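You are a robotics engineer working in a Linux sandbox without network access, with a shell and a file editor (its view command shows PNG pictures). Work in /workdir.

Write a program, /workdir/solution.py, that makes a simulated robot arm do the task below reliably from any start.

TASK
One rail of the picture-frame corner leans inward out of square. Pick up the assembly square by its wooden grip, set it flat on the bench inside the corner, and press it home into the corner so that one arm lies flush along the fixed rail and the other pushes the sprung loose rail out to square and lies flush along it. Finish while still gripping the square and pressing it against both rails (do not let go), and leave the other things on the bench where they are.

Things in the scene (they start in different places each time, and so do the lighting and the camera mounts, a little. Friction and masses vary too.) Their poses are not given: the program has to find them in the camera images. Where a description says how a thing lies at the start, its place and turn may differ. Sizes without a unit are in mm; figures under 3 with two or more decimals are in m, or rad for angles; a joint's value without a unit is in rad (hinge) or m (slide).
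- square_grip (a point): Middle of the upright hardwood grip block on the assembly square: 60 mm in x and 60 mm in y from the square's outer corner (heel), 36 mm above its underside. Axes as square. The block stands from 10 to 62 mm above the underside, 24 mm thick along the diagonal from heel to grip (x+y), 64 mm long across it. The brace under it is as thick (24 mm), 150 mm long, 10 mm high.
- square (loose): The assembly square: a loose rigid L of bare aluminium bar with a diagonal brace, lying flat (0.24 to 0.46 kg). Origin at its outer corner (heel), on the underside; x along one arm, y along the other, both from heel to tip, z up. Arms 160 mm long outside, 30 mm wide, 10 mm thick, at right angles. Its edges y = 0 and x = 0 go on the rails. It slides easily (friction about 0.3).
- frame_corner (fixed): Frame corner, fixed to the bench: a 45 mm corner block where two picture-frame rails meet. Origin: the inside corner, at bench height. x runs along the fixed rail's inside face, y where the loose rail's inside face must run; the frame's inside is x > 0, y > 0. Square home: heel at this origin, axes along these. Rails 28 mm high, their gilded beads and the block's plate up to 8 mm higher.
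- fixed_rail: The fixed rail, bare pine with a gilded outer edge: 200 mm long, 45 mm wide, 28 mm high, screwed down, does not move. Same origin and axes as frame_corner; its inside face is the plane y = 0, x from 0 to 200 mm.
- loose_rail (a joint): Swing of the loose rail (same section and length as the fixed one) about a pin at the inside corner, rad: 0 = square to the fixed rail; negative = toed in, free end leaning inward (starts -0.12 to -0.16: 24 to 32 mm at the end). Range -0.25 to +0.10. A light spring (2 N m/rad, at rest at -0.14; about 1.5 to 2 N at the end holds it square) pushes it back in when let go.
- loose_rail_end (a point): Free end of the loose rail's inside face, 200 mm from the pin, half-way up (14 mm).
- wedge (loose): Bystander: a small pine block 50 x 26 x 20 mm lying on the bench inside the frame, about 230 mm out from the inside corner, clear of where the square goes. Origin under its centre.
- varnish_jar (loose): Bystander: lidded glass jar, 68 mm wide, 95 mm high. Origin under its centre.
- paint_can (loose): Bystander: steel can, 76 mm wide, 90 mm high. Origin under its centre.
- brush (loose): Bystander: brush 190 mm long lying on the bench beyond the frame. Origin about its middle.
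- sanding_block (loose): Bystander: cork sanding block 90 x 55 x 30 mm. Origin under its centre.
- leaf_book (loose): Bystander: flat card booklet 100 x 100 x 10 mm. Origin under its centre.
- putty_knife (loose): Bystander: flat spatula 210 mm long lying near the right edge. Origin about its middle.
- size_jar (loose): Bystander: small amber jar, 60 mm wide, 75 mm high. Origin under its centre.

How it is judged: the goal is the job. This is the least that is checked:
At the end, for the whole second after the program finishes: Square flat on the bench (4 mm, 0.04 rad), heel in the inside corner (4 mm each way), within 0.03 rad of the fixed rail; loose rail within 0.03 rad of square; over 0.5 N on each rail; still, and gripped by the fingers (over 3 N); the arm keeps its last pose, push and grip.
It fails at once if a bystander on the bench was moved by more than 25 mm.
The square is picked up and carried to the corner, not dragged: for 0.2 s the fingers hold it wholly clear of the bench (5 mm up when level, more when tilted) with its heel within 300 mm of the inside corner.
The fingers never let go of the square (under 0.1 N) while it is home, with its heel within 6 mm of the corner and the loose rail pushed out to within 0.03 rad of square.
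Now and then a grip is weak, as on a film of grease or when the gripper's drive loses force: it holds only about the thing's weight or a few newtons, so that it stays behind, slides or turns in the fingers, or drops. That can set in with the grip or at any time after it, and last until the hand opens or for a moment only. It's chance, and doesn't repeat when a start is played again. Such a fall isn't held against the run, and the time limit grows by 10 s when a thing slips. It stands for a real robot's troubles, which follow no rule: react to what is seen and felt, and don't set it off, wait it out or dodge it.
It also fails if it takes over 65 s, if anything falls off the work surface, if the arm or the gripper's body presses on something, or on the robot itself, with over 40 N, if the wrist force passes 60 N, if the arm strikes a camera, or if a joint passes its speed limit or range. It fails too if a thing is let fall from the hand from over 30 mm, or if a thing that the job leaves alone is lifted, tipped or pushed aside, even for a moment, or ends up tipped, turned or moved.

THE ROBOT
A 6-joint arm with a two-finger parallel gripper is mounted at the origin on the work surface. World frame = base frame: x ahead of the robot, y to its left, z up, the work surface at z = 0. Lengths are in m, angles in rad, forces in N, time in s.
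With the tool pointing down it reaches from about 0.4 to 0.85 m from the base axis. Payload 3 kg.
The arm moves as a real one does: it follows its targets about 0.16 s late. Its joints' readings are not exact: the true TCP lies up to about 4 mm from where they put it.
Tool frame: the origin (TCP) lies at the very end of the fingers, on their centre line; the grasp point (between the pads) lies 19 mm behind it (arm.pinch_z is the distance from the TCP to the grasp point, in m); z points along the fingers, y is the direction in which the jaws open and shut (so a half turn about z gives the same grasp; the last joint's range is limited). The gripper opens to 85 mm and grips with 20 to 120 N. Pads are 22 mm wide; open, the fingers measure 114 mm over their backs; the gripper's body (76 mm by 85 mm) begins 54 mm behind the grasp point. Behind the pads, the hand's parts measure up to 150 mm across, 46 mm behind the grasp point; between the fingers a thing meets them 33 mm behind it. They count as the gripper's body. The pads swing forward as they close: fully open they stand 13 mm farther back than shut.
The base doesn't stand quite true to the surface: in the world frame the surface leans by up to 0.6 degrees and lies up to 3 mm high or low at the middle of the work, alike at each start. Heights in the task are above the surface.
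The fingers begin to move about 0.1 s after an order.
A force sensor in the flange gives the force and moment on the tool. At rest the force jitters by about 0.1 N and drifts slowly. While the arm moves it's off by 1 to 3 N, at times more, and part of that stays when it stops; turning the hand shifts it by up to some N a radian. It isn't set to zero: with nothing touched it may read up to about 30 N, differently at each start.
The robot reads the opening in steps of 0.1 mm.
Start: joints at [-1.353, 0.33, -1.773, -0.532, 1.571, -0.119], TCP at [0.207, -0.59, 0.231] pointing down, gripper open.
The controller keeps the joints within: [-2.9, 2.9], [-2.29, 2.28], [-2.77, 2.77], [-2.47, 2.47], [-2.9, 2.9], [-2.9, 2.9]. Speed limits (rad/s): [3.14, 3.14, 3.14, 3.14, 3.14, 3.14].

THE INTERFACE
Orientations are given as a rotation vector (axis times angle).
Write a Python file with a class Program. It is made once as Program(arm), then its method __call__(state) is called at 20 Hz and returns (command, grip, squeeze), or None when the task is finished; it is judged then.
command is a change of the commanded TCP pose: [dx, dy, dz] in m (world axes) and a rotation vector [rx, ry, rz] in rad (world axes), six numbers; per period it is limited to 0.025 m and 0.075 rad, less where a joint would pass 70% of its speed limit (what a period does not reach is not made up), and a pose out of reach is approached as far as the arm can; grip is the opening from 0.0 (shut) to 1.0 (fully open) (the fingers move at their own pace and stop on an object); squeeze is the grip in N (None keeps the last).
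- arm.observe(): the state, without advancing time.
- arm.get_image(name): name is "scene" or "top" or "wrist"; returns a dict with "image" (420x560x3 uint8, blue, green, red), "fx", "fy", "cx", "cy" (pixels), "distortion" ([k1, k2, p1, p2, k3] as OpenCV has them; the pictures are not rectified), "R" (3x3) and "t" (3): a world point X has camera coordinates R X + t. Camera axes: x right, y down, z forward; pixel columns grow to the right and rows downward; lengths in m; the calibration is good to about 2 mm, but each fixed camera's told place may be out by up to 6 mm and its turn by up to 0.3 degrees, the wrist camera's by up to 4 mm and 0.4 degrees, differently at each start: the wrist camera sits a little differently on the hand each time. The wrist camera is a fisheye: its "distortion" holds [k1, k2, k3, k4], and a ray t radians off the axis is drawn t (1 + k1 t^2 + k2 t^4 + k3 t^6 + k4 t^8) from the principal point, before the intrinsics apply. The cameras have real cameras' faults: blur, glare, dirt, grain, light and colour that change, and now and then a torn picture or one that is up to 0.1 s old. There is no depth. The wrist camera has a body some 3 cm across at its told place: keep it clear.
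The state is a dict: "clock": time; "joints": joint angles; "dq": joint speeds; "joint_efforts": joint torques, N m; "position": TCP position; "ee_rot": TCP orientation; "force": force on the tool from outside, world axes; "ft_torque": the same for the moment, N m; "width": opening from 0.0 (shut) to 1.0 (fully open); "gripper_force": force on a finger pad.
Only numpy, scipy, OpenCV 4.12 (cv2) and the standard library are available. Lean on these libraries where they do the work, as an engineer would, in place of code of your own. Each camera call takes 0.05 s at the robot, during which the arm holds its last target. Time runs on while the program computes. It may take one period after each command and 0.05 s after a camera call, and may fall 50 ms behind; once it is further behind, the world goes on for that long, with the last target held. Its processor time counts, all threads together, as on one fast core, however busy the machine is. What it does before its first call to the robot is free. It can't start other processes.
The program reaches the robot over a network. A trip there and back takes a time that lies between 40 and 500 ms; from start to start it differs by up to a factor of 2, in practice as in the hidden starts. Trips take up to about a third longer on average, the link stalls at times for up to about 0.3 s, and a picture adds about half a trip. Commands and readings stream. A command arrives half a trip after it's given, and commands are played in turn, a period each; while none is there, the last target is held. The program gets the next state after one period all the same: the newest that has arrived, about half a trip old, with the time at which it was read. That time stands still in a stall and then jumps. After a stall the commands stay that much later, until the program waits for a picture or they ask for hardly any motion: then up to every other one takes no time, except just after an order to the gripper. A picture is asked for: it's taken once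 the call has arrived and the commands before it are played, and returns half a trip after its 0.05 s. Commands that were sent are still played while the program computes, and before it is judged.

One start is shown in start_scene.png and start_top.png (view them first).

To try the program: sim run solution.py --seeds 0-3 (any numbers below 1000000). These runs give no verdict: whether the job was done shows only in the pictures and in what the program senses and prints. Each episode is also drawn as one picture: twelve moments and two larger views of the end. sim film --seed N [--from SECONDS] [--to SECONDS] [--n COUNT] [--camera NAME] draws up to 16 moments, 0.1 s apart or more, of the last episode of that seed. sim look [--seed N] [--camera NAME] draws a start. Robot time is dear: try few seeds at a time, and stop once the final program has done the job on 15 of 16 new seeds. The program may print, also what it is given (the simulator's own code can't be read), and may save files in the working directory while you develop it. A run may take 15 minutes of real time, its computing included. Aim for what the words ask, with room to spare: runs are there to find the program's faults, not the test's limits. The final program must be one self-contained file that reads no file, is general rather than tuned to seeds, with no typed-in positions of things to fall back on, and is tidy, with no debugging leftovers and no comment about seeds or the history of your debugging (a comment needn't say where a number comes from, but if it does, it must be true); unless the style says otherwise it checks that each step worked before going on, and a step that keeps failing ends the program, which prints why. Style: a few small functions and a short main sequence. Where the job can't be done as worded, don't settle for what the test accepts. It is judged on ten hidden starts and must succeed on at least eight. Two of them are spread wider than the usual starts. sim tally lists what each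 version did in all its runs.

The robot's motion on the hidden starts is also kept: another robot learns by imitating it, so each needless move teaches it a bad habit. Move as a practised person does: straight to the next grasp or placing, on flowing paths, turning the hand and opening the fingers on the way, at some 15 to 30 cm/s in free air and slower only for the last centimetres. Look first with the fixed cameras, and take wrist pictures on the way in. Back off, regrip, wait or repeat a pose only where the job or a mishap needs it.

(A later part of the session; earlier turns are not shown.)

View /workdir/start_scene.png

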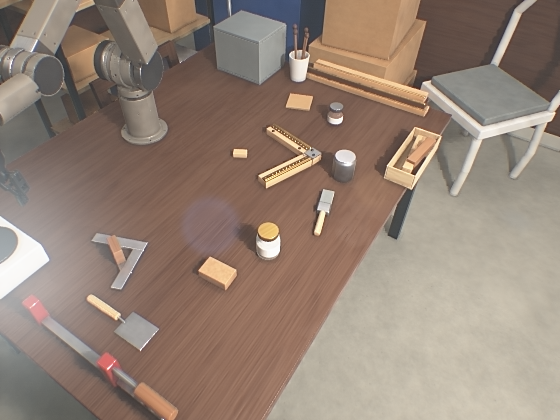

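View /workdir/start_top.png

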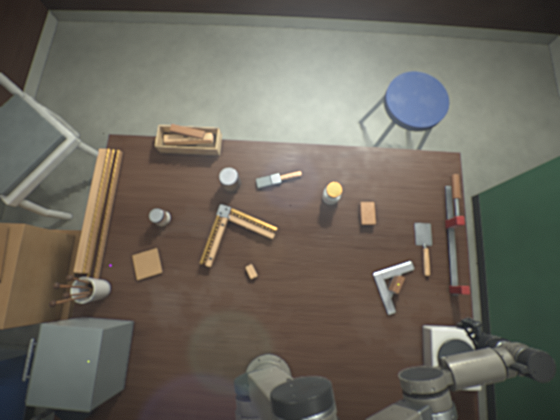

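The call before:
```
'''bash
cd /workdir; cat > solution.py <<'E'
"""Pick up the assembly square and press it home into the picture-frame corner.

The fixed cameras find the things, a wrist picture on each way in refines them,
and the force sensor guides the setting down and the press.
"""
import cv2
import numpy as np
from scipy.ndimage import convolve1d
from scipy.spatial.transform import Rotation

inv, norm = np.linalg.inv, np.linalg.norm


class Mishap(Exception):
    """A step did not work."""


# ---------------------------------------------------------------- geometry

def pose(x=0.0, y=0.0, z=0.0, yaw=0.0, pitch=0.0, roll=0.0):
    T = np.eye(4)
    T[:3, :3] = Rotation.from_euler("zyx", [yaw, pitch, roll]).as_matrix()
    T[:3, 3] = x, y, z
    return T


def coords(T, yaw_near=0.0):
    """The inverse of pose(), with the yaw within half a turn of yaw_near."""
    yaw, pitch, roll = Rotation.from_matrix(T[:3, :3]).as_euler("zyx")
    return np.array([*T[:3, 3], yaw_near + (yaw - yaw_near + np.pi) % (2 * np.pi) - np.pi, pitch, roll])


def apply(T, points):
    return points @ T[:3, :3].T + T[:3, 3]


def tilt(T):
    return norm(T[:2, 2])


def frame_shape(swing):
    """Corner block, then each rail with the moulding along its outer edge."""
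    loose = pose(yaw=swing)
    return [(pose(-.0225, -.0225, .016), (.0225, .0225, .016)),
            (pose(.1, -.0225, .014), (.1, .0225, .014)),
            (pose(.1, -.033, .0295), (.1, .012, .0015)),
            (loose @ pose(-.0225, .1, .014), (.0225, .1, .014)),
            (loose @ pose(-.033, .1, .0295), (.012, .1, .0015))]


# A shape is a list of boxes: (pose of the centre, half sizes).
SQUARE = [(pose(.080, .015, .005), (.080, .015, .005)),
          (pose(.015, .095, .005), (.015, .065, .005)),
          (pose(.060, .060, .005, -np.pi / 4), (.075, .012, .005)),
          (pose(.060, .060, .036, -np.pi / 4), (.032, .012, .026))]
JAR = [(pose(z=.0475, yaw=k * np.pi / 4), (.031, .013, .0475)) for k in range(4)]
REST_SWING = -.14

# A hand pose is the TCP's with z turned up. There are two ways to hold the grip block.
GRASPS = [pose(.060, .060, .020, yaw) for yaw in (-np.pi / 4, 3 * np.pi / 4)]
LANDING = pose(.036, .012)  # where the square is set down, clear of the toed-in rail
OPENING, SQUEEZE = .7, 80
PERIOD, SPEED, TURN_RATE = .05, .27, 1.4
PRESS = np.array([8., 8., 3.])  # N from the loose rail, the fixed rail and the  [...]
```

```text
seed 0: ran (34.83 s, 1.21 s of it while the program computed): {'wrist_N': 15.04, 'joint_speed': 0.37}
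    id 512440 swing -0.13686012902377911
      fit sq 0.91 [-1.4 -4.1  3.3  3.7  9.5  5.3] 0.0
      fit sq 0.91 [ 1.3  0.   3.5  2.3 26.8 -3.9] 0.0
      fit fr 0.74 [ 0.4  1.4 -0.5  1.6  0.   0. ] 1.5
      press_home 9.4 [35.9 11.5  5.3  1.1  1.9  0.8] [ 1.8 -0.2  6.8] z 21.6 Mz 0.02 g 73 23.1
    Attempt 1 failed: the square does not bear on both rails.
      recover 17.4 [ 4.1  1.9  3.   2.7 -3.6  2.5] [0.2 2.6 9.2] z 19.6 Mz 0.17 g 72 23.1
      fit sq 0.39 [ -9.6  -5.1   0.3  -2.4   6.2 -17.1] 0.0
      fit sq 0.22 [  4.4  18.2  -1.9  16.6  -7.1 -13.3] 0.0
    Attempt 2 failed: the square is not under the hand.
      recover 20.4 [ 10.1  17.8 101.3  -2.3   7.9   0. ] [-0.5  0.3  4.1] z 120.3 Mz 0.0 g 0 59.5
      fit sq 0.88 [-1.7  6.3  3.2 10.6 12.6  6.8] -0.0
      fit sq 0.92 [ 0.7  0.3  5.6  2.8 31.7 -4.3] 0.0
      fit sq 0.91 [ 0.8  0.4  4.9  3.1 32.2 -1. ] 0.0
    Attempt 3 failed: the square is loose or askew in the fingers.
      recover 26.4 [26.4 23.2 62.2 -4.7  6.3  0.4] [-1.3  1.2  2.6] z 81.4 Mz 0.01 g 79 23.1
    Attempt 4 failed: the bench was not felt.
    Giving up.
      end 33.2 [35.9 12.4  5.  -0.1  0.9  1.5] [ 0.4 -0.3  0.8] z 24.5 Mz -0.0 g 78 23.1
seed 1: ran (60.09 s, 0.8 s of it while the program computed): {'wrist_N': 34.54, 'joint_speed': 0.21}
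    id 198153 swing -0.14856100258020616
      fit sq 0.87 [ -6.1   2.3   0.1  14.9 -11.6  -6.4] 0.0
      fit sq 0.88 [ 1.5  1.1 -2.3  2.4 -6.4 22.7] -0.0
      fit fr 0.65 [-2.2  7.1 -0.   1.3  0.   0. ] -0.0
      press_home 11.1 [35.8 12.1 -1.2 -0.1 -0.  -1.3] [ 0.6 -0.6  4.8] z 21.1 Mz 0.02 g 76 23.1
    Attempt 1 failed: the square does not bear on both rails.
      recover 19.1 [ 2.1  0.8 -2.8  0.5 -7.9  1.2] [5.9 9.7 9.4] z 20.1 Mz 0.33 g 76 23.1
      fit sq 0.33 [-10.3  -0.6  -3.8 -38.5  -4.4  25.9] -0.0
      fit sq 0.85 [  0.8   7.3  -0.2 -74.1 -10.4 -12.7] 0.0
      fit sq 0.88 [ 1.9  0.7 -1.9  2.3  2.   0.6] 0.0
      fit fr 0.67 [ 0.5 -0.1  0.6  2.4  0.   0. ] -0.0
      press_home 28.6 [35.8 12.4 -1.5  0.   0.3 -0.3] [1.5 0.6 5.4] z 20.9 Mz 0.03 g 79 23.1
    Attempt 2 failed: the square does not bear on both rails.
      recover 36.6 [ 1.8  1.2 -1.5 -0.8 -8.8  1.2] [6.4 8.6 8.7] z 21.5 Mz 0.34 g 79 23.1
      fit sq 0.48 [-12.2  -0.8  -8.5 -19.6   7.   15.2] -0.0
      fit sq 0.86 [ -0.6   5.6  -0.  -75.2  -6.8 -14. ] 0.0
    Attempt 3 failed: the square slipped out of the fingers.
      recover 42.8 [24.3 28.5 47.1 -8.4 -1.6 -1.4] [ 0.3 -0.1  3.6] z 67.6 Mz 0.0 g 0 16.5
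      fit sq 0.94 [  1.5   1.3  -0.3   3.6  -9.6 -11.3] 0.0
      fit sq 0.88 [ 1.8  0.6 -2.1  2.6 -3.4 -6.5] 0.0
      fit fr 0.68 [-0.  -0.2 -0.1  1.8  0.   0. ] -0.0
      press_home 50.6 [35.9 12.1 -1.5 -0.  -0.3 -1.5] [1.1 0.5 4.1] z 21.0 Mz 0.0 g 79 23.1
    Attempt 4 failed: the square does not bear on both rails.
    Giving up.
      end 58.6 [ 1.8  1.4 -0.5 -1.2 -6.   2. ] [ 3.4  5.4 -0.2] z 22.6 Mz 0.16 g 79 23.0
seed 2: ran (54.96 s, 0.79 s of it while the program computed): {'wrist_N': 31.25, 'joint_speed': 0.35}
    id 917652 swing -0.14163947472722177
      fit sq 0.89 [ -8.1  -1.9  -0.4   3.8 -14.  -15. ] 0.0
      fit sq 0.83 [-0.9 -1.6 -1.9 -0.4  3.7 -2.3] -0.0
      fit fr 0.77 [-8.2  6.3 -1.   0.7  0.  -0. ] -0.0
      press_home 10.5 [35.8 12.1 -0.2 -0.1 -0.3 -1.3] [ 1.  -0.2  3.4] z 20.2 Mz -0.04 g 79 23.1
    Attempt 1 failed: the square does not bear on both rails.
      recover 18.5 [-0.3  0.7  1.4  1.   1.1  1.4] [ 8.3  8.6 -1.9] z 21.9 Mz 0.5 g 79 23.0
      fit sq 0.53 [-11.1  -2.6 -13.6 -10.8  21.4  24. ] -0.0
      fit sq 0.88 [ -1.2   1.7  -1.1 -10.7  -6.    0.6] 0.0
      fit sq 0.86 [-1.2 -1.3 -3.3  1.5 -1.8 15.3] -0.0
      fit fr 0.69 [-0.8 -0.2 -0.8  0.8  0.  -0. ] -0.0
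      press_home 28.0 [36.  12.1 -0.7  0.6 -0.6 -1.4] [1.3 0.3 5.3] z 20.7 Mz 0.02 g 79 23.1
    Attempt 2 failed: the square does not bear on both rails.
      recover 36.0 [0.6 1.1 0.9 0.7 0.4 2. ] [ 7.9  8.2 -1.3] z 22.5 Mz 0.47 g 79 23.0
      fit sq 0.53 [-10.7  -2.6 -13.4 -13.3  24.8  26.9] -0.0
      fit sq 0.91 [-0.8  1.5 -1.3 -9.6 -8.9 -2. ] -0.0
      fit sq 0.86 [-1.2 -1.4 -2.8  2.   2.9  7. ] -0.0
      fit fr 0.68 [-0.2 -0.1 -0.3  0.5  0.  -0. ] -0.0
      press_home 45.4 [35.8 12.1  0.2  0.2 -0.  -1.4] [ 1.8 -0.   7.1] z 20.8 Mz 0.01 g 79 23.1
      fit sq 0.82 [  0.7   0.1  -3.4   3.9 -11.1  -0.6] -0.0
    The square is home and pressed against both rails.
      end 53.3 [ 1.4  1.2 -2.2  4.8  0.1  1.6] [9.8 9.5 2.2] z 22.1 Mz 0.49 g 79 23.0
seed 0 drawn, picture: /workdir/pics/film_14_0.png
seed 1 drawn, picture: /workdir/pics/film_14_1.png
seed 2 drawn, picture: /workdir/pics/film_14_2.png
3 run

pick 4.02 [ 465.5 -262.1   94. ] [   25.6   439.2   100.3 -1254.1] [0. 0. 0.] [  8.6   4.3 -13.6] 0.09 59.5 0.0
pick 4.09 [ 466.5 -262.4   77.9] [   25.2   439.2    99.5 -1254. ] [0. 0. 0.] [  8.8   4.4 -13.4] 0.07 59.5 0.0
pick 4.2 [ 466.8 -262.5   62.6] [   23.7   439.5    95.3 -1253.4] [0. 0. 0.] [  9.2   4.  -12.7] 0.1 59.5 0.0
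pick 4.31 [ 466.8 -262.5   48.9] [   20.8   440.2    85.8 -1252.8] [0. 0. 0.] [  9.3   4.  -13.9] 0.1 59.5 0.0
pick 4.39 [ 466.8 -262.5   38. ] [   19.7   440.3    74.3 -1252.1] [0. 0. 0.] [  8.6   4.6 -13.7] 0.11 59.5 0.0
pick 4.5 [ 466.8 -262.5   30.1] [   18.9   440.3    57.8 -1251.6] [0. 0. 0.] [  9.2   3.8 -14.1] 0.09 59.5 0.0
pick 4.6 [ 466.8 -262.5   24.4] [   18.6   440.3    43.7 -1251.5] [0. 0. 0.] [  9.5   4.4 -13.7] 0.1 59.5 0.0
pick 4.71 [ 466.8 -262.5   21.1] [   18.6   440.3    29.9 -1251.4] [0. 0. 0.] [  9.1   3.6 -13.2] 0.1 59.5 0.0
pick 4.81 [ 466.8 -262.5   20.1] [   18.8   440.2    19.7 -1251.4] [0. 0. 0.] [  8.9   3.6 -13.9] 0.11 59.5 0.0
pick 4.91 [ 466.8 -262.5   20. ] [   19.4   440.1    11.9 -1251.4] [0. 0. 0.] [  9.6   4.  -13.9] 0.1 59.5 0.0
pick 5.01 [ 466.8 -262.5   20. ] [   20.1   440.      6.  -1251.4] [0. 0. 0.] [  9.2   3.8 -14.1] 0.11 59.5 0.0
pick 5.1 [ 466.8 -262.5   20. ] [   20.4   439.9     2.8 -1251.5] [0. 0. 0.] [  8.6   4.  -14.1] 0.09 59.5 0.0
pick 5.21 [ 466.8 -262.5   20. ] [   20.6   439.8     1.3 -1251.5] [0. 0. 0.] [  8.7   3.6 -13.7] 0.09 58.0 0.0
pick 5.31 [ 466.8 -262.5   20. ] [   20.6   439.8     0.9 -1251.4] [0. 0. 0.] [  9.    3.8 -13.7] 0.09 43.9 0.0
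pick 5.38 [ 466.8 -262.5   20. ] [   20.7   439.8     0.9 -1251.5] [0. 0. 0.] [  9.1   4.  -13.5] 0.08 32.7 0.0
carry 5.5 [ 466.8 -262.5   20.9] [   20.4   439.9     1.2 -1251.4] [0. 0. 0.] [  8.7   5.  -10.7] 0.09 23.1 78.2
carry 5.61 [ 466.8 -262.5   26.1] [   20.4   439.8     1.2 -1251.4] [0. 0. 0.] [  8.8   5.  -10.2] 0.07 23.1 78.2
carry 5.71 [ 466.8 -262.5   37.6] [   20.4   439.9     1.2 -1251.4] [0. 0. 0.] [  9.4   3.6 -13.4] 0.13 23.1 78.8
carry 5.82 [ 467.1 -261.5   53. ] [   20.4   439.9     1.2 -1251.4] [0. 0. 0.] [  9.8   3.6 -13.5] 0.12 23.1 78.8
carry 5.91 [ 468.6 -255.6   67.6] [   21.1   439.6     1.  -1251.4] [0. 0. 0.] [  9.9   3.4 -17.4] 0.09 23.1 78.1
carry 6.01 [ 472.2 -242.3   79.5] [   22.6   439.      5.  -1251.4] [0. 0. 0.] [  9.    4.9 -19.6] 0.1 23.1 78.1
carry 6.11 [ 477.3 -223.2   88.2] [   22.    439.1    16.9 -1251.3] [0. 0. 0.] [  9.    3.9 -18.5] 0.1 23.1 78.1
carry 6.21 [ 483.2 -200.8   92.7] [   21.3   436.3    31.2 -1242.5] [0. 0. 0.] [  8.3   2.6 -18.2] 0.09 23.1 78.1
carry 6.31 [ 489.8 -176.1   93.5] [   20.1   427.     45.  -1214.9] [0. 0. 0.] [  7.8   2.7 -18. ] 0.09 23.1 76.3
carry 6.41 [ 496.7 -150.4   92.6] [   18.2   409.4    56.6 -1163.2] [0. 0. 0.] [  8.4   3.5 -18. ] 0.1 23.1 72.0
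carry 6.47 [ 503.5 -124.7   91.7] [   16.9   395.7    62.  -1123.2] [0. 0. 0.] [  7.6   3.5 -17.7] 0.09 23.1 72.0
carry 6.61 [510.4 -98.9  90.7] [   13.9   354.9    69.6 -1005.1] [0. 0. 0.] [  7.7   4.9 -18.1] 0.1 23.1 71.9
carry 6.7 [517.3 -73.2  89.8] [  12.6  324.8   70.7 -918.3] [0. 0. 0.] [  9.8   5.4 -17. ] 0.09 23.1 71.9
carry 6.8 [524.1 -47.4  88.8] [  12.7  290.2   69.5 -819.2] [0. 0. 0.] [  7.2   5.9 -18.9] 0.09 23.1 71.9
carry 6.92 [531.  -21.7  87.9] [  13.5  249.4   68.7 -701.8] [0. 0. 0.] [  6.    6.9 -17.5] 0.08 23.1 71.9
carry 7.01 [537.8   4.1  86.9] [  15.5  217.2   68.7 -609.1] [0. 0. 0.] [  6.6   6.6 -17.6] 0.08 23.1 71.9
carry 7.11 [544.3  28.5  85.2] [  19.7  182.4   66.8 -508. ] [0. 0. 0.] [  5.3   8.2 -18. ] 0.08 23.1 71.9
carry 7.21 [549.1  46.2  80.7] [  21.7  147.9   66.9 -406.8] [0. 0. 0.] [  5.    7.8 -18.1] 0.07 23.1 71.9
carry 7.28 [551.2  54.2  74.7] [  23.2  122.2   67.5 -330.9] [0. 0. 0.] [  5.1   7.6 -18.7] 0.11 23.1 71.9
carry 7.41 [551.6  55.6  70.8] [  28.1   80.2   66.4 -205.7] [0. 0. 0.] [  3.8   9.3 -17.8] 0.08 23.1 71.9
carry 7.48 [551.6  55.6  70. ] [  31.5   57.2   64.9 -136.5] [0. 0. 0.] [  4.    9.2 -17.9] 0.08 23.1 71.9
carry 7.61 [551.6  55.6  70. ] [ 37.4  29.5  58.4 -51.6] [0. 0. 0.] [  3.2   9.6 -18.3] 0.09 23.1 71.9
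set_down 7.7 [551.6  55.6  70. ] [ 40.1  17.8  56.7 -19.1] [0. 0. 0.] [  3.2   9.5 -19.1] 0.07 23.1 71.9
set_down 8.13 [551.8  54.9  60. ] [37.3 11.1 53.9  0.1] [-0.2  0.2 -0.4] [  3.2   8.4 -18.2] 0.08 23.1 71.9
set_down 8.24 [551.9  54.5  50. ] [37.  11.  54.1  0.3] [0.1 0.3 0.1] [  2.9   8.4 -17.8] 0.06 23.1 71.9
set_down 8.34 [552.   54.3  41.2] [36.9 10.9 53.9  0.4] [0.3 0.5 1.2] [  2.7   8.2 -16.7] 0.06 23.1 71.9
set_down 8.44 [552.   54.2  34.9] [36.4 10.8 50.2  0.9] [0.4 0.6 0.6] [  2.6   8.2 -17.3] 0.08 23.1 71.9
set_down 8.53 [552.   54.1  30.3] [36.  10.7 42.9  1.4] [ 0.  -0.5 -0.3] [  3.3   9.2 -18.2] 0.09 23.1 71.9
set_down 8.64 [552.1  54.1  27. ] [35.9 10.6 33.   2. ] [ 0.   0.9 -0.2] [  2.9   7.8 -18.1] 0.09 23.1 71.9
set_down 8.72 [552.1  54.   24.6] [36.2 10.6 26.7  2.2] [-0.4  0.5  0.2] [  3.4   8.1 -17.7] 0.07 23.1 71.9
set_down 8.84 [552.1  54.   22.8] [36.6 10.7 18.5  2.5] [ 0.3  0.1 -0.4] [  2.8   8.6 -18.3] 0.09 23.1 71.9
set_down 8.93 [552.1  54.   21.6] [36.9 10.8 14.2  2.5] [ 0.8  0.6 -0.2] [  2.2   8.3 -18.1] 0.08 23.1 71.9
set_down 9.04 [552.1  54.   20.7] [37.3 10.9 10.4  2.6] [ 0.3  0.7 -0.1] [  2.6   8.  -18. ] 0.07 23.1 71.9
set_down 9.1 [552.1  54.   20. ] [37.5 10.9  8.8  2.7] [ 0.4  0.5 -0.4] [  2.7   8.3 -18.3] 0.08 23.1 71.9
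set_down 9.24 [552.1  54.   19.5] [36.7 10.7  6.9  2.7] [0.2 0.3 0.1] [  2.9   8.4 -17.8] 0.07 23.1 71.9
set_down 9.34 [552.1  54.   19.1] [36.5 11.   5.7  2.2] [-0.4 -0.  -0. ] [  3.5   8.6 -17.9] 0.08 23.1 71.9
press_home 9.43 [552.1  54.   19.9] [35.9 11.5  5.3  1.1] [ 1.8 -0.2  6.8] [  1.5   9.3 -11.1] 0.09 23.1 72.8
press_home 9.52 [553.   54.5  20.4] [35.4 11.7  5.3  0.7] [ 2.  -0.4  9.4] [ 1.3  9.6 -8.5] 0.11 23.1 72.0
press_home 9.63 [555.1  55.8  20.1] [35.2 11.8  4.7  0.4] [ 1.  -0.2  9.9] [ 2.2  9.1 -8. ] 0.13 23.1 71.9
press_home 9.72 [558.4  57.4  20. ] [35.1 11.9  4.5  0.2] [0.6 0.2 9.4] [ 2.5  8.6 -8.5] 0.14 23.1 71.9
press_home 9.83 [562.4  58.1  20. ] [35.2 11.9  4.4  0.2] [-0.2 -0.2  8.2] [ 3.3  8.8 -9.7] 0.13 23.1 71.8
press_home 9.94 [567.3  58.1  19.8] [33.8 11.6  5.4  0.2] [ 0.6  0.2 -0.5] [  2.5   8.6 -18.4] 0.07 23.1 70.6
press_home 10.02 [572.4  57.7  19.9] [32.2 11.3  5.9  0.2] [ 1.1  0.6 -0.8] [  1.9   8.4 -18.7] 0.08 23.1 70.6
press_home 10.14 [576.7  57.2  19.9] [28.8 10.7  5.3 -1.4] [ 0.1 -0.3 -0.6] [  3.1   9.  -18.4] 0.07 23.1 70.6
press_home 10.24 [579.7  56.9  19.9] [25.3  9.2  4.8 -3.1] [0.7 0.1 0. ] [  2.4   8.8 -17.9] 0.08 23.1 70.6
press_home 10.34 [582.   56.6  19.8] [21.4  6.9  4.6 -2.3] [0.7 0.7 0.7] [  2.3   8.2 -17.2] 0.07 23.1 70.7
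press_home 10.43 [583.6  56.5  19.8] [17.8  5.3  4.5 -1.6] [1.3 0.3 2.4] [  1.8   8.7 -15.5] -0.03 23.1 70.9
press_home 10.53 [584.7  56.4  19.9] [13.5  3.8  4.5 -0.9] [2.2 0.9 3.8] [  0.8   8.3 -14. ] -0.07 23.1 71.1
press_home 10.64 [585.5  55.8  20. ] [10.1  3.   4.5 -0.7] [3.5 4.4 7.1] [ -1.4   5.3 -10.8] 0.08 23.1 71.5
press_home 10.73 [586.   55.6  20.1] [ 7.9  2.6  4.4 -0.9] [5.5 7.4 9.3] [-4.   2.9 -8.6] 0.28 23.1 71.9
press_home 10.82 [586.4  55.4  20.1] [ 6.5  2.3  4.3 -0.8] [6.6 9.7 9.5] [-5.7  0.9 -8.4] 0.43 23.1 72.0
press_home 10.94 [586.7  55.3  20.1] [ 5.2  2.   4.1 -0.8] [ 7.  10.8  8.7] [-6.4 -0.  -9.2] 0.52 23.1 72.0
press_home 11.03 [586.9  55.2  20.2] [ 4.5  1.9  4.1 -0.9] [ 7.2 11.2  8.1] [-6.7 -0.3 -9.8] 0.54 23.1 71.9
press_home 11.12 [587.   55.   20.2] [ 4.1  1.8  4.  -0.9] [ 8.  12.1  8. ] [-7.6 -1.  -9.9] 0.57 23.1 72.0
press_home 11.24 [586.3  55.1  20.3] [ 3.7  1.7  4.  -0.8] [ 8.6 12.1  8. ] [-8.3 -0.8 -9.9] 0.59 23.1 72.1
press_home 11.34 [586.4  55.   20.3] [ 3.3  1.7  4.  -0.8] [ 9.  11.9  7.8] [ -8.6  -0.6 -10.1] 0.61 23.1 72.1
press_home 11.44 [586.5  54.8  20.4] [ 3.2  1.7  4.  -0.8] [ 8.4 12.3  7.6] [ -8.1  -1.1 -10.3] 0.61 23.1 72.1
press_home 11.55 [586.5  54.8  20.4] [ 3.2  1.7  4.  -0.8] [ 8.4 12.   7.7] [ -8.   -0.8 -10.2] 0.6 23.1 72.0
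press_home 11.64 [586.4  54.6  20.4] [ 3.2  1.7  4.  -0.8] [ 8.7 12.3  7.7] [ -8.4  -1.  -10.2] 0.62 23.1 72.0
press_home 11.74 [586.4  54.6  20.5] [ 3.2  1.7  4.  -0.9] [ 8.6 12.2  7.5] [ -8.2  -0.9 -10.3] 0.63 23.1 72.0
press_home 11.82 [586.3  54.5  20.5] [ 3.2  1.7  4.  -0.9] [ 8.4 12.2  7.4] [ -8.1  -1.  -10.5] 0.6 23.1 72.0
press_home 11.94 [586.3  54.4  20.6] [ 3.2  1.7  4.  -0.8] [ 8.6 12.   7.6] [ -8.2  -0.7 -10.3] 0.62 23.1 72.0
press_home 12.04 [586.3  54.3  20.6] [ 3.2  1.7  4.  -0.9] [ 8.5 12.2  7.7] [ -8.2  -1.  -10.2] 0.61 23.1 72.0
press_home 12.14 [586.2  54.2  20.6] [ 3.2  1.7  4.  -0.8] [ 8.5 12.1  7.5] [ -8.2  -0.9 -10.4] 0.6 23.1 72.0
press_home 12.23 [586.2  54.1  20.7] [ 3.2  1.7  4.  -0.8] [ 8.5 12.   7.6] [ -8.1  -0.8 -10.3] 0.61 23.1 72.0
press_home 12.34 [586.1  54.   20.7] [ 3.2  1.7  4.  -0.9] [ 8.4 12.2  7.5] [ -8.1  -1.  -10.4] 0.62 23.1 72.0
press_home 12.44 [586.1  53.9  20.8] [ 3.2  1.7  4.  -0.9] [ 8.7 12.   7.6] [ -8.3  -0.7 -10.3] 0.62 23.1 72.0
press_home 12.53 [586.   53.8  20.8] [ 3.2  1.7  4.  -0.8] [ 8.5 12.2  7.5] [ -8.2  -0.9 -10.4] 0.61 23.1 72.0
press_home 12.63 [586.   53.7  20.8] [ 3.2  1.7  4.  -0.9] [ 8.6 12.1  7.8] [ -8.2  -0.8 -10.1] 0.61 23.1 72.0
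press_home 12.73 [586.   53.6  20.9] [ 3.2  1.7  4.  -0.8] [ 8.6 12.1  7.5] [ -8.3  -0.9 -10.4] 0.63 23.1 72.0
press_home 12.84 [585.9  53.5  20.9] [ 3.2  1.7  4.  -0.8] [ 8.4 12.1  7.7] [ -8.1  -0.9 -10.2] 0.61 23.1 72.0
press_home 12.94 [585.9  53.4  21. ] [ 3.2  1.7  4.  -0.8] [ 8.5 12.1  7.6] [ -8.2  -0.9 -10.3] 0.61 23.1 72.0
press_home 13.04 [585.9  53.3  21. ] [ 3.2  1.7  4.  -0.8] [ 8.5 12.   7.8] [ -8.1  -0.8 -10.1] 0.62 23.1 72.0
press_home 13.12 [585.8  53.2  21.1] [ 3.2  1.7  4.  -0.9] [ 8.4 12.1  7.6] [ -8.1  -0.9 -10.3] 0.61 23.1 72.0
press_home 13.22 [585.8  53.1  21.1] [ 3.2  1.7  4.  -0.8] [ 8.5 12.1  7.7] [ -8.2  -0.9 -10.2] 0.62 23.1 72.0
press_home 13.34 [585.8  53.1  21.1] [3.3 1.7 4.  0. ] [ 7.8 11.7  7.2] [ -7.4  -0.7 -10.7] 0.51 23.1 71.9
press_home 13.43 [585.8  53.   21.2] [3.3 1.6 4.  0.1] [ 7.7 11.9  7.2] [ -7.4  -0.8 -10.7] 0.52 23.1 71.9
press_home 13.53 [585.8  52.9  21.2] [3.3 1.6 4.  0.1] [ 7.7 11.8  7.1] [ -7.3  -0.8 -10.8] 0.52 23.1 71.9
press_home 13.64 [585.7  52.8  21.2] [3.3 1.6 4.  0.1] [ 7.7 11.9  7. ] [ -7.3  -0.9 -10.9] 0.52 23.1 71.9
press_home 13.74 [585.7  52.7  21.3] [3.3 1.6 4.  0.1] [ 7.6 11.9  7.2] [ -7.3  -0.9 -10.7] 0.51 23.1 71.9
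press_home 13.84 [585.7  52.6  21.3] [3.3 1.6 4.  0.2] [ 7.7 11.9  7.1] [ -7.4  -0.8 -10.8] 0.51 23.1 71.9
press_home 13.94 [585.7  52.5  21.3] [3.2 1.6 4.  0.1] [ 7.9 11.8  7.2] [ -7.5  -0.8 -10.7] 0.52 23.1 71.9
press_home 14.04 [585.7  52.4  21.4] [3.3 1.6 4.  1.2] [ 7.3 11.2  6.6] [ -6.8  -0.3 -11.3] 0.47 23.1 71.7
press_home 14.15 [585.7  52.4  21.4] [3.3 1.6 4.  1.2] [ 7.3 11.2  6.6] [ -6.8  -0.3 -11.3] 0.49 23.1 71.7
press_home 14.21 [585.7  52.3  21.4] [3.3 1.6 4.  1.2] [ 7.2 11.3  6.7] [ -6.7  -0.4 -11.2] 0.49 23.1 71.7
press_home 14.32 [585.7  52.2  21.5] [3.3 1.5 4.  1.3] [ 7.2 11.2  6.5] [ -6.6  -0.4 -11.4] 0.47 23.1 71.7
press_home 14.43 [585.7  52.1  21.5] [3.3 1.6 4.  1.2] [ 7.1 11.5  6.3] [ -6.7  -0.7 -11.6] 0.47 23.1 71.7
press_home 14.53 [585.7  52.   21.5] [3.3 1.6 4.  1.2] [ 7.  11.2  6.7] [ -6.5  -0.4 -11.2] 0.47 23.1 71.7
press_home 14.64 [585.7  51.9  21.6] [3.3 1.6 4.  1.2] [ 7.2 11.4  6.4] [ -6.8  -0.6 -11.5] 0.49 23.1 71.7
press_home 14.74 [585.7  51.8  21.6] [3.3 1.6 4.  1.2] [ 7.2 11.3  6.3] [ -6.7  -0.4 -11.6] 0.47 23.1 71.7
press_home 14.82 [585.7  51.8  21.6] [3.3 1.5 4.  1.7] [ 7.3 11.   6.4] [ -6.7  -0.1 -11.5] 0.46 23.1 71.6
press_home 14.92 [585.7  51.7  21.6] [3.4 1.5 4.  2.3] [ 6.7 11.1  6.2] [ -6.2  -0.4 -11.7] 0.42 23.1 71.6
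press_home 15.05 [585.7  51.6  21.7] [3.4 1.5 4.  2.3] [ 6.8 11.1  6.4] [ -6.2  -0.4 -11.5] 0.45 23.1 71.6
press_home 15.14 [585.7  51.5  21.7] [3.4 1.5 4.  2.3] [ 6.9 11.   6.1] [ -6.4  -0.2 -11.7] 0.45 23.1 71.6
press_home 15.22 [585.7  51.4  21.7] [3.4 1.5 4.  2.3] [ 6.9 11.   6.5] [ -6.4  -0.3 -11.4] 0.42 23.1 71.6
press_home 15.32 [585.7  51.4  21.8] [3.4 1.5 4.  2.3] [ 6.8 11.   6.2] [ -6.3  -0.3 -11.6] 0.44 23.1 71.6
press_home 15.44 [585.7  51.3  21.8] [3.4 1.5 4.  2.4] [ 7.  11.1  6.3] [ -6.4  -0.3 -11.6] 0.44 23.1 71.6
press_home 15.54 [585.8  51.2  21.8] [3.4 1.5 4.  2.3] [ 6.9 11.1  6.3] [ -6.3  -0.3 -11.6] 0.44 23.1 71.6
press_home 15.63 [585.8  51.1  21.8] [3.4 1.5 4.  2.3] [ 6.8 11.   6.2] [ -6.2  -0.3 -11.7] 0.44 23.1 71.6
press_home 15.74 [585.8  51.1  21.9] [3.4 1.5 4.  3.3] [ 6.3 10.7  6.1] [ -5.7  -0.1 -11.8] 0.4 23.1 71.5
press_home 15.83 [585.8  51.   21.9] [3.4 1.4 4.  3.4] [ 6.4 10.5  6.2] [ -5.7   0.1 -11.7] 0.41 23.1 71.5
press_home 15.93 [585.9  50.9  21.9] [3.4 1.4 4.  3.5] [ 6.2 10.5  6.3] [ -5.6   0.1 -11.6] 0.39 23.1 71.5
press_home 16.03 [585.9  50.8  22. ] [3.4 1.4 4.  3.3] [ 6.3 10.7  6.2] [ -5.7  -0.1 -11.7] 0.4 23.1 71.5
press_home 16.14 [585.9  50.8  22. ] [3.4 1.4 4.  3.4] [ 6.3 10.6  6.2] [ -5.7   0.  -11.7] 0.4 23.1 71.5
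press_home 16.24 [585.9  50.7  22. ] [3.5 1.4 4.  3.4] [ 6.5 10.7  6.2] [ -5.9  -0.1 -11.7] 0.38 23.1 71.5
press_home 16.34 [586.2  51.   22.1] [3.5 1.7 3.8 3. ] [4.7 5.1 7.1] [ -2.7   5.  -10.8] 0.45 23.1 71.6
press_home 16.4 [586.2  51.1  22.1] [3.5 1.7 3.8 2.9] [5.3 4.6 6.7] [ -3.2   5.6 -11.2] 0.45 23.1 71.6
press_home 16.54 [586.3  51.2  22.1] [3.4 1.8 3.8 2.8] [5.  3.9 6.1] [ -2.7   6.2 -11.8] 0.41 23.1 71.6
press_home 16.62 [586.4  51.2  22.1] [3.4 1.8 3.8 2.7] [5.  3.9 6.3] [ -2.6   6.2 -11.6] 0.42 23.1 71.6
press_home 16.73 [586.5  51.3  22.2] [3.5 1.8 3.8 2.8] [5.  3.7 6.2] [ -2.6   6.3 -11.6] 0.42 23.1 71.6
press_home 16.84 [586.8  51.3  22.3] [3.6 1.9 3.6 2.7] [2.5 4.8 9.3] [-0.5  4.6 -8.6] 0.39 23.1 71.8
press_home 16.93 [587.   51.3  22.3] [3.6 1.8 3.6 2.7] [2.5 4.9 9.5] [-0.6  4.6 -8.4] 0.38 23.1 71.8
press_home 17.02 [587.1  51.4  22.4] [3.6 1.8 3.6 2.7] [2.7 5.  9.4] [-0.7  4.5 -8.5] 0.37 23.1 71.8
press_home 17.12 [587.2  51.4  22.4] [3.6 1.8 3.6 2.8] [2.6 5.  9.4] [-0.6  4.5 -8.5] 0.38 23.1 71.8
press_home 17.24 [587.5  51.6  22.5] [4.  1.9 3.2 2.8] [1.  2.8 9.1] [ 1.5  6.2 -8.8] 0.3 23.1 71.7
press_home 17.33 [587.7  51.7  22.5] [4.1 1.9 3.  2.7] [0.6 2.5 9. ] [ 1.9  6.4 -8.8] 0.26 23.1 71.8
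recover 17.43 [587.8  51.7  22.6] [4.1 1.9 3.  2.7] [0.2 2.6 9.2] [ 2.3  6.2 -8.7] 0.24 23.1 71.7
recover 17.54 [587.   51.2  22.6] [4.1 1.9 2.8 2.8] [5.6 5.1 9.3] [-3.6  5.2 -8.6] 0.23 23.1 71.6
recover 17.62 [584.5  49.7  22.7] [4.  1.9 2.8 2.8] [7.  5.9 9.5] [-5.2  4.7 -8.4] 0.27 23.1 71.6
recover 17.73 [580.2  47.2  22.8] [3.9 1.9 2.8 2.7] [7.3 6.2 8.9] [-5.5  4.6 -9. ] 0.28 23.1 71.8
recover 17.84 [575.1  44.3  23. ] [3.9 1.9 2.8 2.7] [7.5 6.2 9.3] [-5.6  4.6 -8.6] 0.28 23.1 71.8
recover 17.94 [570.   41.3  23.2] [3.8 1.9 2.8 2.7] [6.7 3.1 7.9] [ -4.2   7.3 -10. ] 0.29 23.1 71.6
recover 18.04 [565.   38.3  23.3] [5.6 3.8 2.8 4. ] [-0.4 -1.6  4.2] [  4.   10.2 -13.7] 0.0 23.1 71.1
recover 18.11 [560.7  35.8  23.5] [8.  7.1 3.2 3.6] [ 0.6 -0.4  0.5] [  2.7   9.2 -17.4] 0.03 23.1 70.7
recover 18.23 [558.2  34.3  23.5] [12.5 14.1  4.6  1.6] [ 0.7  1.1 -0.5] [  2.2   7.8 -18.4] 0.02 23.1 70.6
recover 18.34 [557.4  33.9  23.6] [16.2 19.6  5.9  0.5] [ 0.   0.7 -0.1] [  2.9   8.  -18. ] 0.06 23.1 70.6
recover 18.38 [557.3  33.8  23.6] [17.5 21.2  6.3  0.2] [-0.1 -0.2  0.5] [  3.2   8.9 -17.4] 0.07 23.1 70.6
recover 18.54 [557.3  33.8  23.6] [22.8 27.5  7.2 -0.4] [0.2 0.1 0.3] [  2.9   8.6 -17.6] 0.07 23.1 70.6
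recover 18.64 [557.3  33.8  23.6] [24.6 29.5  7.5 -0.5] [ 0.5  0.1 -0.4] [  2.6   8.7 -18.3] 0.08 23.1 70.6
recover 18.72 [557.3  33.8  23.6] [25.2 30.1  7.6 -0.4] [0.8 0.4 1.4] [  2.3   8.5 -16.5] 0.08 23.6 25.3
recover 18.83 [557.3  33.8  23.7] [25.1 30.4  8.3 -0.2] [ 0.3 -0.2  4. ] [  2.9   8.9 -13.9] 0.09 40.0 0.0
recover 18.95 [557.3  33.8  26.4] [25.4 30.5  8.1 -0.2] [-0.4  0.2  3.7] [  3.5   8.4 -14.2] 0.06 57.2 0.0
recover 19.03 [557.3  33.8  35. ] [25.5 30.5  8.  -0.2] [-0.4  0.4  3.7] [  3.4   8.2 -14.2] 0.07 59.5 0.0
recover 19.14 [557.3  33.8  49.7] [25.5 30.5  8.  -0.1] [-0.3  0.4  3.8] [  3.4   8.2 -14.1] 0.08 59.5 0.0
recover 19.24 [557.3  33.8  66.8] [25.1 30.4  9.2 -0.1] [0.6 0.1 3.6] [  2.6   8.7 -14.3] 0.07 59.5 0.0
recover 19.34 [557.3  33.8  83.9] [23.8 30.2 14.9 -0.1] [0.2 0.7 2.8] [  2.8   8.  -15.1] 0.08 59.5 0.0
recover 19.44 [557.3  33.8  98.5] [24.6 30.3 22.9 -0.1] [0.3 0.1 2.8] [  2.8   8.6 -15.1] 0.07 59.5 0.0
recover 19.54 [557.3  33.8 107.2] [24.4 30.3 36.8 -0.1] [-0.3  0.3  4. ] [  3.4   8.3 -13.9] 0.07 59.5 0.0
recover 19.64 [557.3  33.8 109.8] [25.4 30.5 52.1 -0.1] [ 0.3 -0.4  4.1] [  2.9   9.2 -13.8] 0.08 59.5 0.0
approach 19.74 [557.5  34.  110.1] [26.3 30.9 63.1 -2.3] [0.6 0.4 4.2] [  2.5   8.4 -13.7] 0.06 59.5 0.0
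approach 19.84 [560.3  36.2 111.1] [27.4 31.  75.5 -2.3] [0.6 0.6 3.7] [  2.4   8.3 -14.2] 0.07 59.5 0.0
approach 19.94 [568.3  42.7 114.1] [27.1 31.  84.  -2.3] [0.4 0.4 4.3] [  2.6   8.4 -13.6] 0.08 59.5 0.0
approach 20.04 [578.   50.5 117.6] [26.2 30.8 88.1 -2.3] [0.5 0.  4.3] [  2.7   8.8 -13.6] 0.08 59.5 0.0
approach 20.12 [583.4  54.8 119.6] [25.2 30.7 89.6 -2.3] [0.5 0.1 4. ] [  2.7   8.7 -13.9] 0.08 59.5 0.0
approach 20.24 [584.4  55.6 120. ] [19.9 29.2 93.5 -2.2] [0.5 1.9 3.1] [  2.1   7.  -14.7] 0.06 59.5 0.0
approach 20.33 [584.4  55.6 120. ] [13.3 22.3 99.3 -3.7] [-0.3  0.5  4.2] [  3.2   8.1 -13.7] 0.06 59.5 0.0
recover 20.93 [584.4  55.6 120. ] [  3.9   2.2 101.4   2.7] [0.4 0.4 3.9] [  2.6   8.4 -14. ] 0.07 59.5 0.0
recover 21.02 [584.4  55.6 120. ] [  4.    2.1 101.2   2.7] [0.4 0.3 4.3] [  2.6   8.5 -13.6] 0.07 59.5 0.0
recover 21.11 [584.4  55.6 120. ] [  4.    2.1 101.2   2.7] [0.2 0.5 4.4] [  2.8   8.2 -13.5] 0.09 59.5 0.0
recover 21.23 [584.4  55.6 120. ] [  4.1   2.  101.1   2.7] [0.  0.5 4.3] [  3.    8.2 -13.6] 0.07 59.5 0.0
approach 22.51 [583.4  55.1 120. ] [  4.    2.  101.1   2.7] [0.3 0.1 4.4] [  2.8   8.7 -13.5] 0.08 59.5 0.0
approach 22.62 [577.8  52.1 120. ] [  4.    2.  101.    2.6] [0.1 0.3 4.4] [  2.9   8.4 -13.5] 0.06 59.5 0.0
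approach 22.73 [567.7  46.7 120. ] [  4.    2.  101.1   2.6] [0.3 0.3 4.1] [  2.7   8.4 -13.7] 0.08 59.5 0.0
approach 22.78 [559.4  42.3 120. ] [  4.    2.  101.1   2.6] [0.2 0.2 4.2] [  2.9   8.5 -13.7] 0.07 59.5 0.0
approach 22.9 [556.5  40.8 120. ] [  4.6   2.1 100.5   2.6] [-1.1 -0.4  5.9] [  4.3   8.8 -12. ] 0.07 59.5 0.0
approach 23.02 [556.3  40.7 120. ] [13.6  6.1 97.4 -0.3] [ 0.5 -0.1  3.6] [  2.7   8.9 -14.3] 0.08 59.5 0.0
pick 23.1 [556.3  40.6 119.8] [18.3 11.7 98.5 -5.2] [ 0.6 -0.3  4.3] [  2.6   9.2 -13.6] 0.07 59.5 0.0
pick 23.52 [556.4  40.1 117.1] [ 26.4  24.3 100.8 -14.2] [-0.1 -0.2  4.2] [  3.2   8.8 -13.7] 0.08 59.5 0.0
pick 23.62 [556.5  38.3 108.4] [ 26.4  24.5 100.9 -14.3] [-0.1  0.2  3.9] [  3.2   8.5 -14. ] 0.1 59.5 0.0
pick 23.73 [556.6  35.7  94. ] [ 26.3  24.6 101.  -14.2] [-0.1  0.3  4.1] [  3.2   8.3 -13.8] 0.06 59.5 0.0
pick 23.81 [556.8  33.9  77.9] [ 25.8  24.7 101.7 -13.9] [-0.3 -0.1  3.7] [  3.4   8.7 -14.2] 0.07 59.5 0.0
pick 23.91 [556.8  33.4  62.6] [ 24.6  25.3 100.  -12.3] [-0.2  0.   4.7] [  3.3   8.6 -13.2] 0.08 59.5 0.0
pick 24.02 [556.8  33.3  48.6] [24.4 27.1 88.3 -9.4] [ 0.3 -0.6  4.1] [  3.    9.3 -13.8] 0.08 59.5 0.0
pick 24.06 [556.8  33.3  37.1] [24.3 27.7 83.9 -8.4] [0.5 0.3 3.6] [  2.6   8.5 -14.3] 0.08 59.5 0.0
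pick 24.06 [556.8  33.3  28.5] [24.3 27.7 83.9 -8.4] [0.5 0.3 3.6] [  2.6   8.5 -14.3] 0.08 59.5 0.0
pick 24.32 [556.8  33.3  22.9] [23.7 30.6 47.1 -4.2] [0.5 0.6 3.9] [  2.5   8.2 -13.9] 0.09 59.5 0.0
pick 24.41 [556.8  33.3  20.4] [24.  30.8 41.1 -3.8] [0.3 0.5 4.1] [  2.7   8.3 -13.8] 0.07 59.5 0.0
pick 24.5 [556.8  33.3  20. ] [23.9 30.8 37.  -3.6] [0.4 0.6 4.6] [  2.6   8.2 -13.2] 0.08 59.5 0.0
pick 24.62 [556.8  33.3  20. ] [24.2 30.8 25.  -3.5] [-0.3  0.2  4.6] [  3.4   8.4 -13.3] 0.08 59.5 0.0
pick 24.73 [556.8  33.3  20. ] [24.9 31.  14.8 -3.6] [1.4 0.5 4.4] [  1.7   8.6 -13.5] 0.08 59.5 0.0
pick 24.8 [556.8  33.3  20. ] [25.5 31.1  8.7 -3.6] [ 0.5 -0.   4.2] [  2.7   8.8 -13.7] 0.06 59.5 0.0
pick 24.92 [556.8  33.3  20. ] [26.3 31.2  2.6 -3.5] [0.1 0.3 3.9] [  3.    8.4 -14. ] 0.07 59.5 0.0
pick 25.02 [556.8  33.3  20. ] [26.5 31.5  0.4 -3.5] [-0.5  0.6  3.6] [  3.5   8.  -14.2] 0.07 53.6 0.0
pick 25.12 [556.8  33.3  20. ] [26.6 31.6 -0.2 -3.5] [-0.2  0.4  3.9] [  3.2   8.2 -14. ] 0.08 39.0 0.0
carry 25.23 [556.8  33.3  20.2] [26.2 31.5  0.1 -3.6] [ 4.4  2.6 19.9] [-1.8  7.3  2. ] 0.14 23.1 65.0
carry 25.31 [556.8  33.3  22.7] [25.9 31.5  0.3 -3.6] [0.6 0.3 2. ] [  2.4   8.6 -15.9] 0.08 23.1 78.3
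carry 25.41 [556.8  33.3  31.1] [25.5 31.4  0.6 -3.6] [-0.1  0.1 -0.2] [  3.2   8.6 -18.1] 0.09 23.1 78.4
carry 25.52 [556.8  33.4  45.2] [25.  31.3  0.9 -3.6] [-0.   0.3 -0.1] [  3.    8.3 -17.9] 0.08 23.1 78.4
carry 25.62 [556.6  34.   62.7] [24.8 31.3  1.1 -3.6] [-0.2  0.4 -0.1] [  3.2   8.2 -18. ] 0.07 23.1 78.4
carry 25.72 [555.6  37.6  78. ] [24.7 31.2  1.1 -3.5] [ 0.3  0.2 -0. ] [  2.8   8.5 -17.9] 0.07 23.1 78.4
carry 25.78 [553.5  44.8  83.4] [24.8 31.3  1.2 -3.6] [ 0.3  0.4 -1. ] [  2.8   8.4 -18.9] 0.07 23.1 78.4
carry 25.78 [551.6  51.4  78.4] [24.8 31.3  1.2 -3.6] [ 0.3  0.4 -1. ] [  2.8   8.4 -18.9] 0.07 23.1 78.4
carry 26.02 [550.9  54.   71.9] [23.5 31.  25.2 -3.6] [ 0.1  0.3 -0.8] [  2.9   8.4 -18.7] 0.08 23.1 78.4
carry 26.11 [550.8  54.1  69.6] [23.5 31.  38.3 -3.5] [-0.7  0.7  0.7] [  3.6   7.8 -17.2] 0.06 23.1 78.5
carry 26.23 [550.8  54.1  69.5] [24.2 31.  53.  -3.3] [-0.1  2.3  0.3] [  2.7   6.4 -17.6] 0.07 23.1 78.5
carry 26.32 [550.8  54.1  69.5] [25.5 26.8 60.6 -5.4] [0.2 1.2 0.7] [  2.6   7.5 -17.2] 0.06 23.1 78.5
recover 27.25 [550.8  54.1  65. ] [35.8 12.4 50.5 -0. ] [0. 0. 0.] [  3.4   8.2 -18.3] 0.07 23.1 78.5
recover 27.31 [550.8  54.1  57.8] [35.8 12.4 50.6 -0. ] [0.1 0.  0. ] [  3.3   8.2 -18.3] 0.06 23.1 78.5
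recover 27.44 [550.8  54.1  52.7] [35.9 12.4 50.5 -0.1] [ 0.3 -0.2  0.1] [  3.2   8.4 -18.2] 0.08 23.1 78.5
recover 27.55 [550.8  54.1  49. ] [35.6 12.3 49.4 -0. ] [ 0.4 -0.4  0.7] [  3.1   8.7 -17.7] 0.07 23.1 78.5
recover 27.62 [550.8  54.1  46.3] [35.4 12.3 45.8 -0.2] [0.6 0.2 1. ] [  2.8   8.1 -17.3] 0.07 23.1 78.5
recover 27.75 [550.8  54.1  44.3] [36.  12.4 37.9 -0.1] [0.6 0.1 0.5] [  2.8   8.2 -17.8] 0.08 23.1 78.5
recover 27.85 [550.8  54.1  42.9] [36.  12.4 33.1 -0.1] [ 1.2 -0.1  0.5] [  2.3   8.5 -17.8] 0.07 23.1 78.5
recover 27.93 [550.8  54.1  41.9] [36.  12.4 30.1 -0.1] [1.  0.4 0.1] [  2.3   8.1 -18.2] 0.08 23.1 78.5
recover 28.05 [550.8  54.1  41.2] [35.9 12.4 27.  -0.1] [ 0.4 -0.2  0.6] [  3.    8.5 -17.8] 0.06 23.1 78.5
recover 28.12 [550.8  54.1  40.7] [35.9 12.4 25.6 -0.1] [ 0.5 -0.7  0.6] [  3.1   8.9 -17.8] 0.06 23.1 78.5
recover 28.24 [550.8  54.1  40.3] [36.  12.4 23.8 -0.1] [ 0.7 -0.  -0.2] [  2.7   8.4 -18.5] 0.09 23.1 78.5
recover 28.32 [550.8  54.1  39.9] [36.  12.4 23.  -0.1] [ 0.3 -0.1  0.5] [  3.1   8.4 -17.8] 0.07 23.1 78.5
recover 28.42 [550.8  54.1  39.5] [36.  12.4 22.3 -0.1] [ 0.5 -0.3  0.7] [  2.9   8.6 -17.6] 0.08 23.1 78.5
recover 28.42 [550.8  54.1  39.5] [36.  12.4 22.3 -0.1] [ 0.5 -0.3  0.7] [  2.9   8.6 -17.6] 0.08 23.1 78.5
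recover 28.42 [550.8  54.1  39.5] [36.  12.4 22.3 -0.1] [ 0.5 -0.3  0.7] [  2.9   8.6 -17.6] 0.08 23.1 78.5
recover 28.75 [550.8  54.1  39.1] [36.  12.4 21.  -0.1] [ 0.1 -0.5  0.2] [  3.4   8.7 -18.1] 0.08 23.1 78.5
recover 28.85 [550.8  54.1  38.7] [36.1 12.4 20.9 -0.1] [-0.  -0.6  0.3] [  3.6   8.8 -18. ] 0.08 23.1 78.5
recover 28.94 [550.8  54.1  38.3] [36.  12.4 20.8 -0.2] [-0.2 -0.4  0.8] [  3.6   8.5 -17.5] 0.08 23.1 78.5
recover 29.05 [550.8  54.1  37.9] [36.1 12.1 20.5 -0.1] [ 0.4 -0.3  0.3] [  3.1   8.6 -18. ] 0.06 23.1 78.5
recover 29.11 [550.8  54.1  37.5] [36.1 12.1 20.4 -0.1] [ 0.3 -0.   0.5] [  3.1   8.3 -17.8] 0.08 23.1 78.5
recover 29.24 [550.8  54.1  37.1] [36.2 12.1 20.  -0.1] [0.2 0.1 0.2] [  3.2   8.2 -18.1] 0.07 23.1 78.5
recover 29.35 [550.8  54.1  36.7] [36.2 12.2 19.6 -0.1] [ 0.2 -0.2  0.8] [  3.2   8.5 -17.6] 0.08 23.1 78.5
recover 29.43 [550.8  54.1  36.3] [36.2 12.1 19.3 -0.1] [ 0.3 -0.2  0.3] [  3.1   8.4 -18.1] 0.07 23.1 78.5
recover 29.54 [550.8  54.1  35.9] [36.2 12.2 18.7 -0.1] [ 0.6 -0.4  0.2] [  2.9   8.7 -18.2] 0.08 23.1 78.5
recover 29.66 [550.8  54.1  35.5] [36.3 12.1 18.3 -0.1] [ 0.2 -0.  -0.1] [  3.2   8.3 -18.4] 0.07 23.1 78.5
recover 29.73 [550.8  54.1  35.1] [36.3 12.2 18.  -0.1] [ 0.3 -0.3  0.1] [  3.2   8.6 -18.2] 0.06 23.1 78.5
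recover 29.82 [550.8  54.1  34.7] [36.3 12.2 17.6 -0.1] [ 0.4 -0.7  0.3] [  3.1   9.  -18. ] 0.06 23.1 78.5
recover 29.93 [550.8  54.1  34.3] [36.3 12.2 17.1 -0.1] [ 0.6 -0.5  0.3] [  3.    8.8 -18. ] 0.06 23.1 78.5
```

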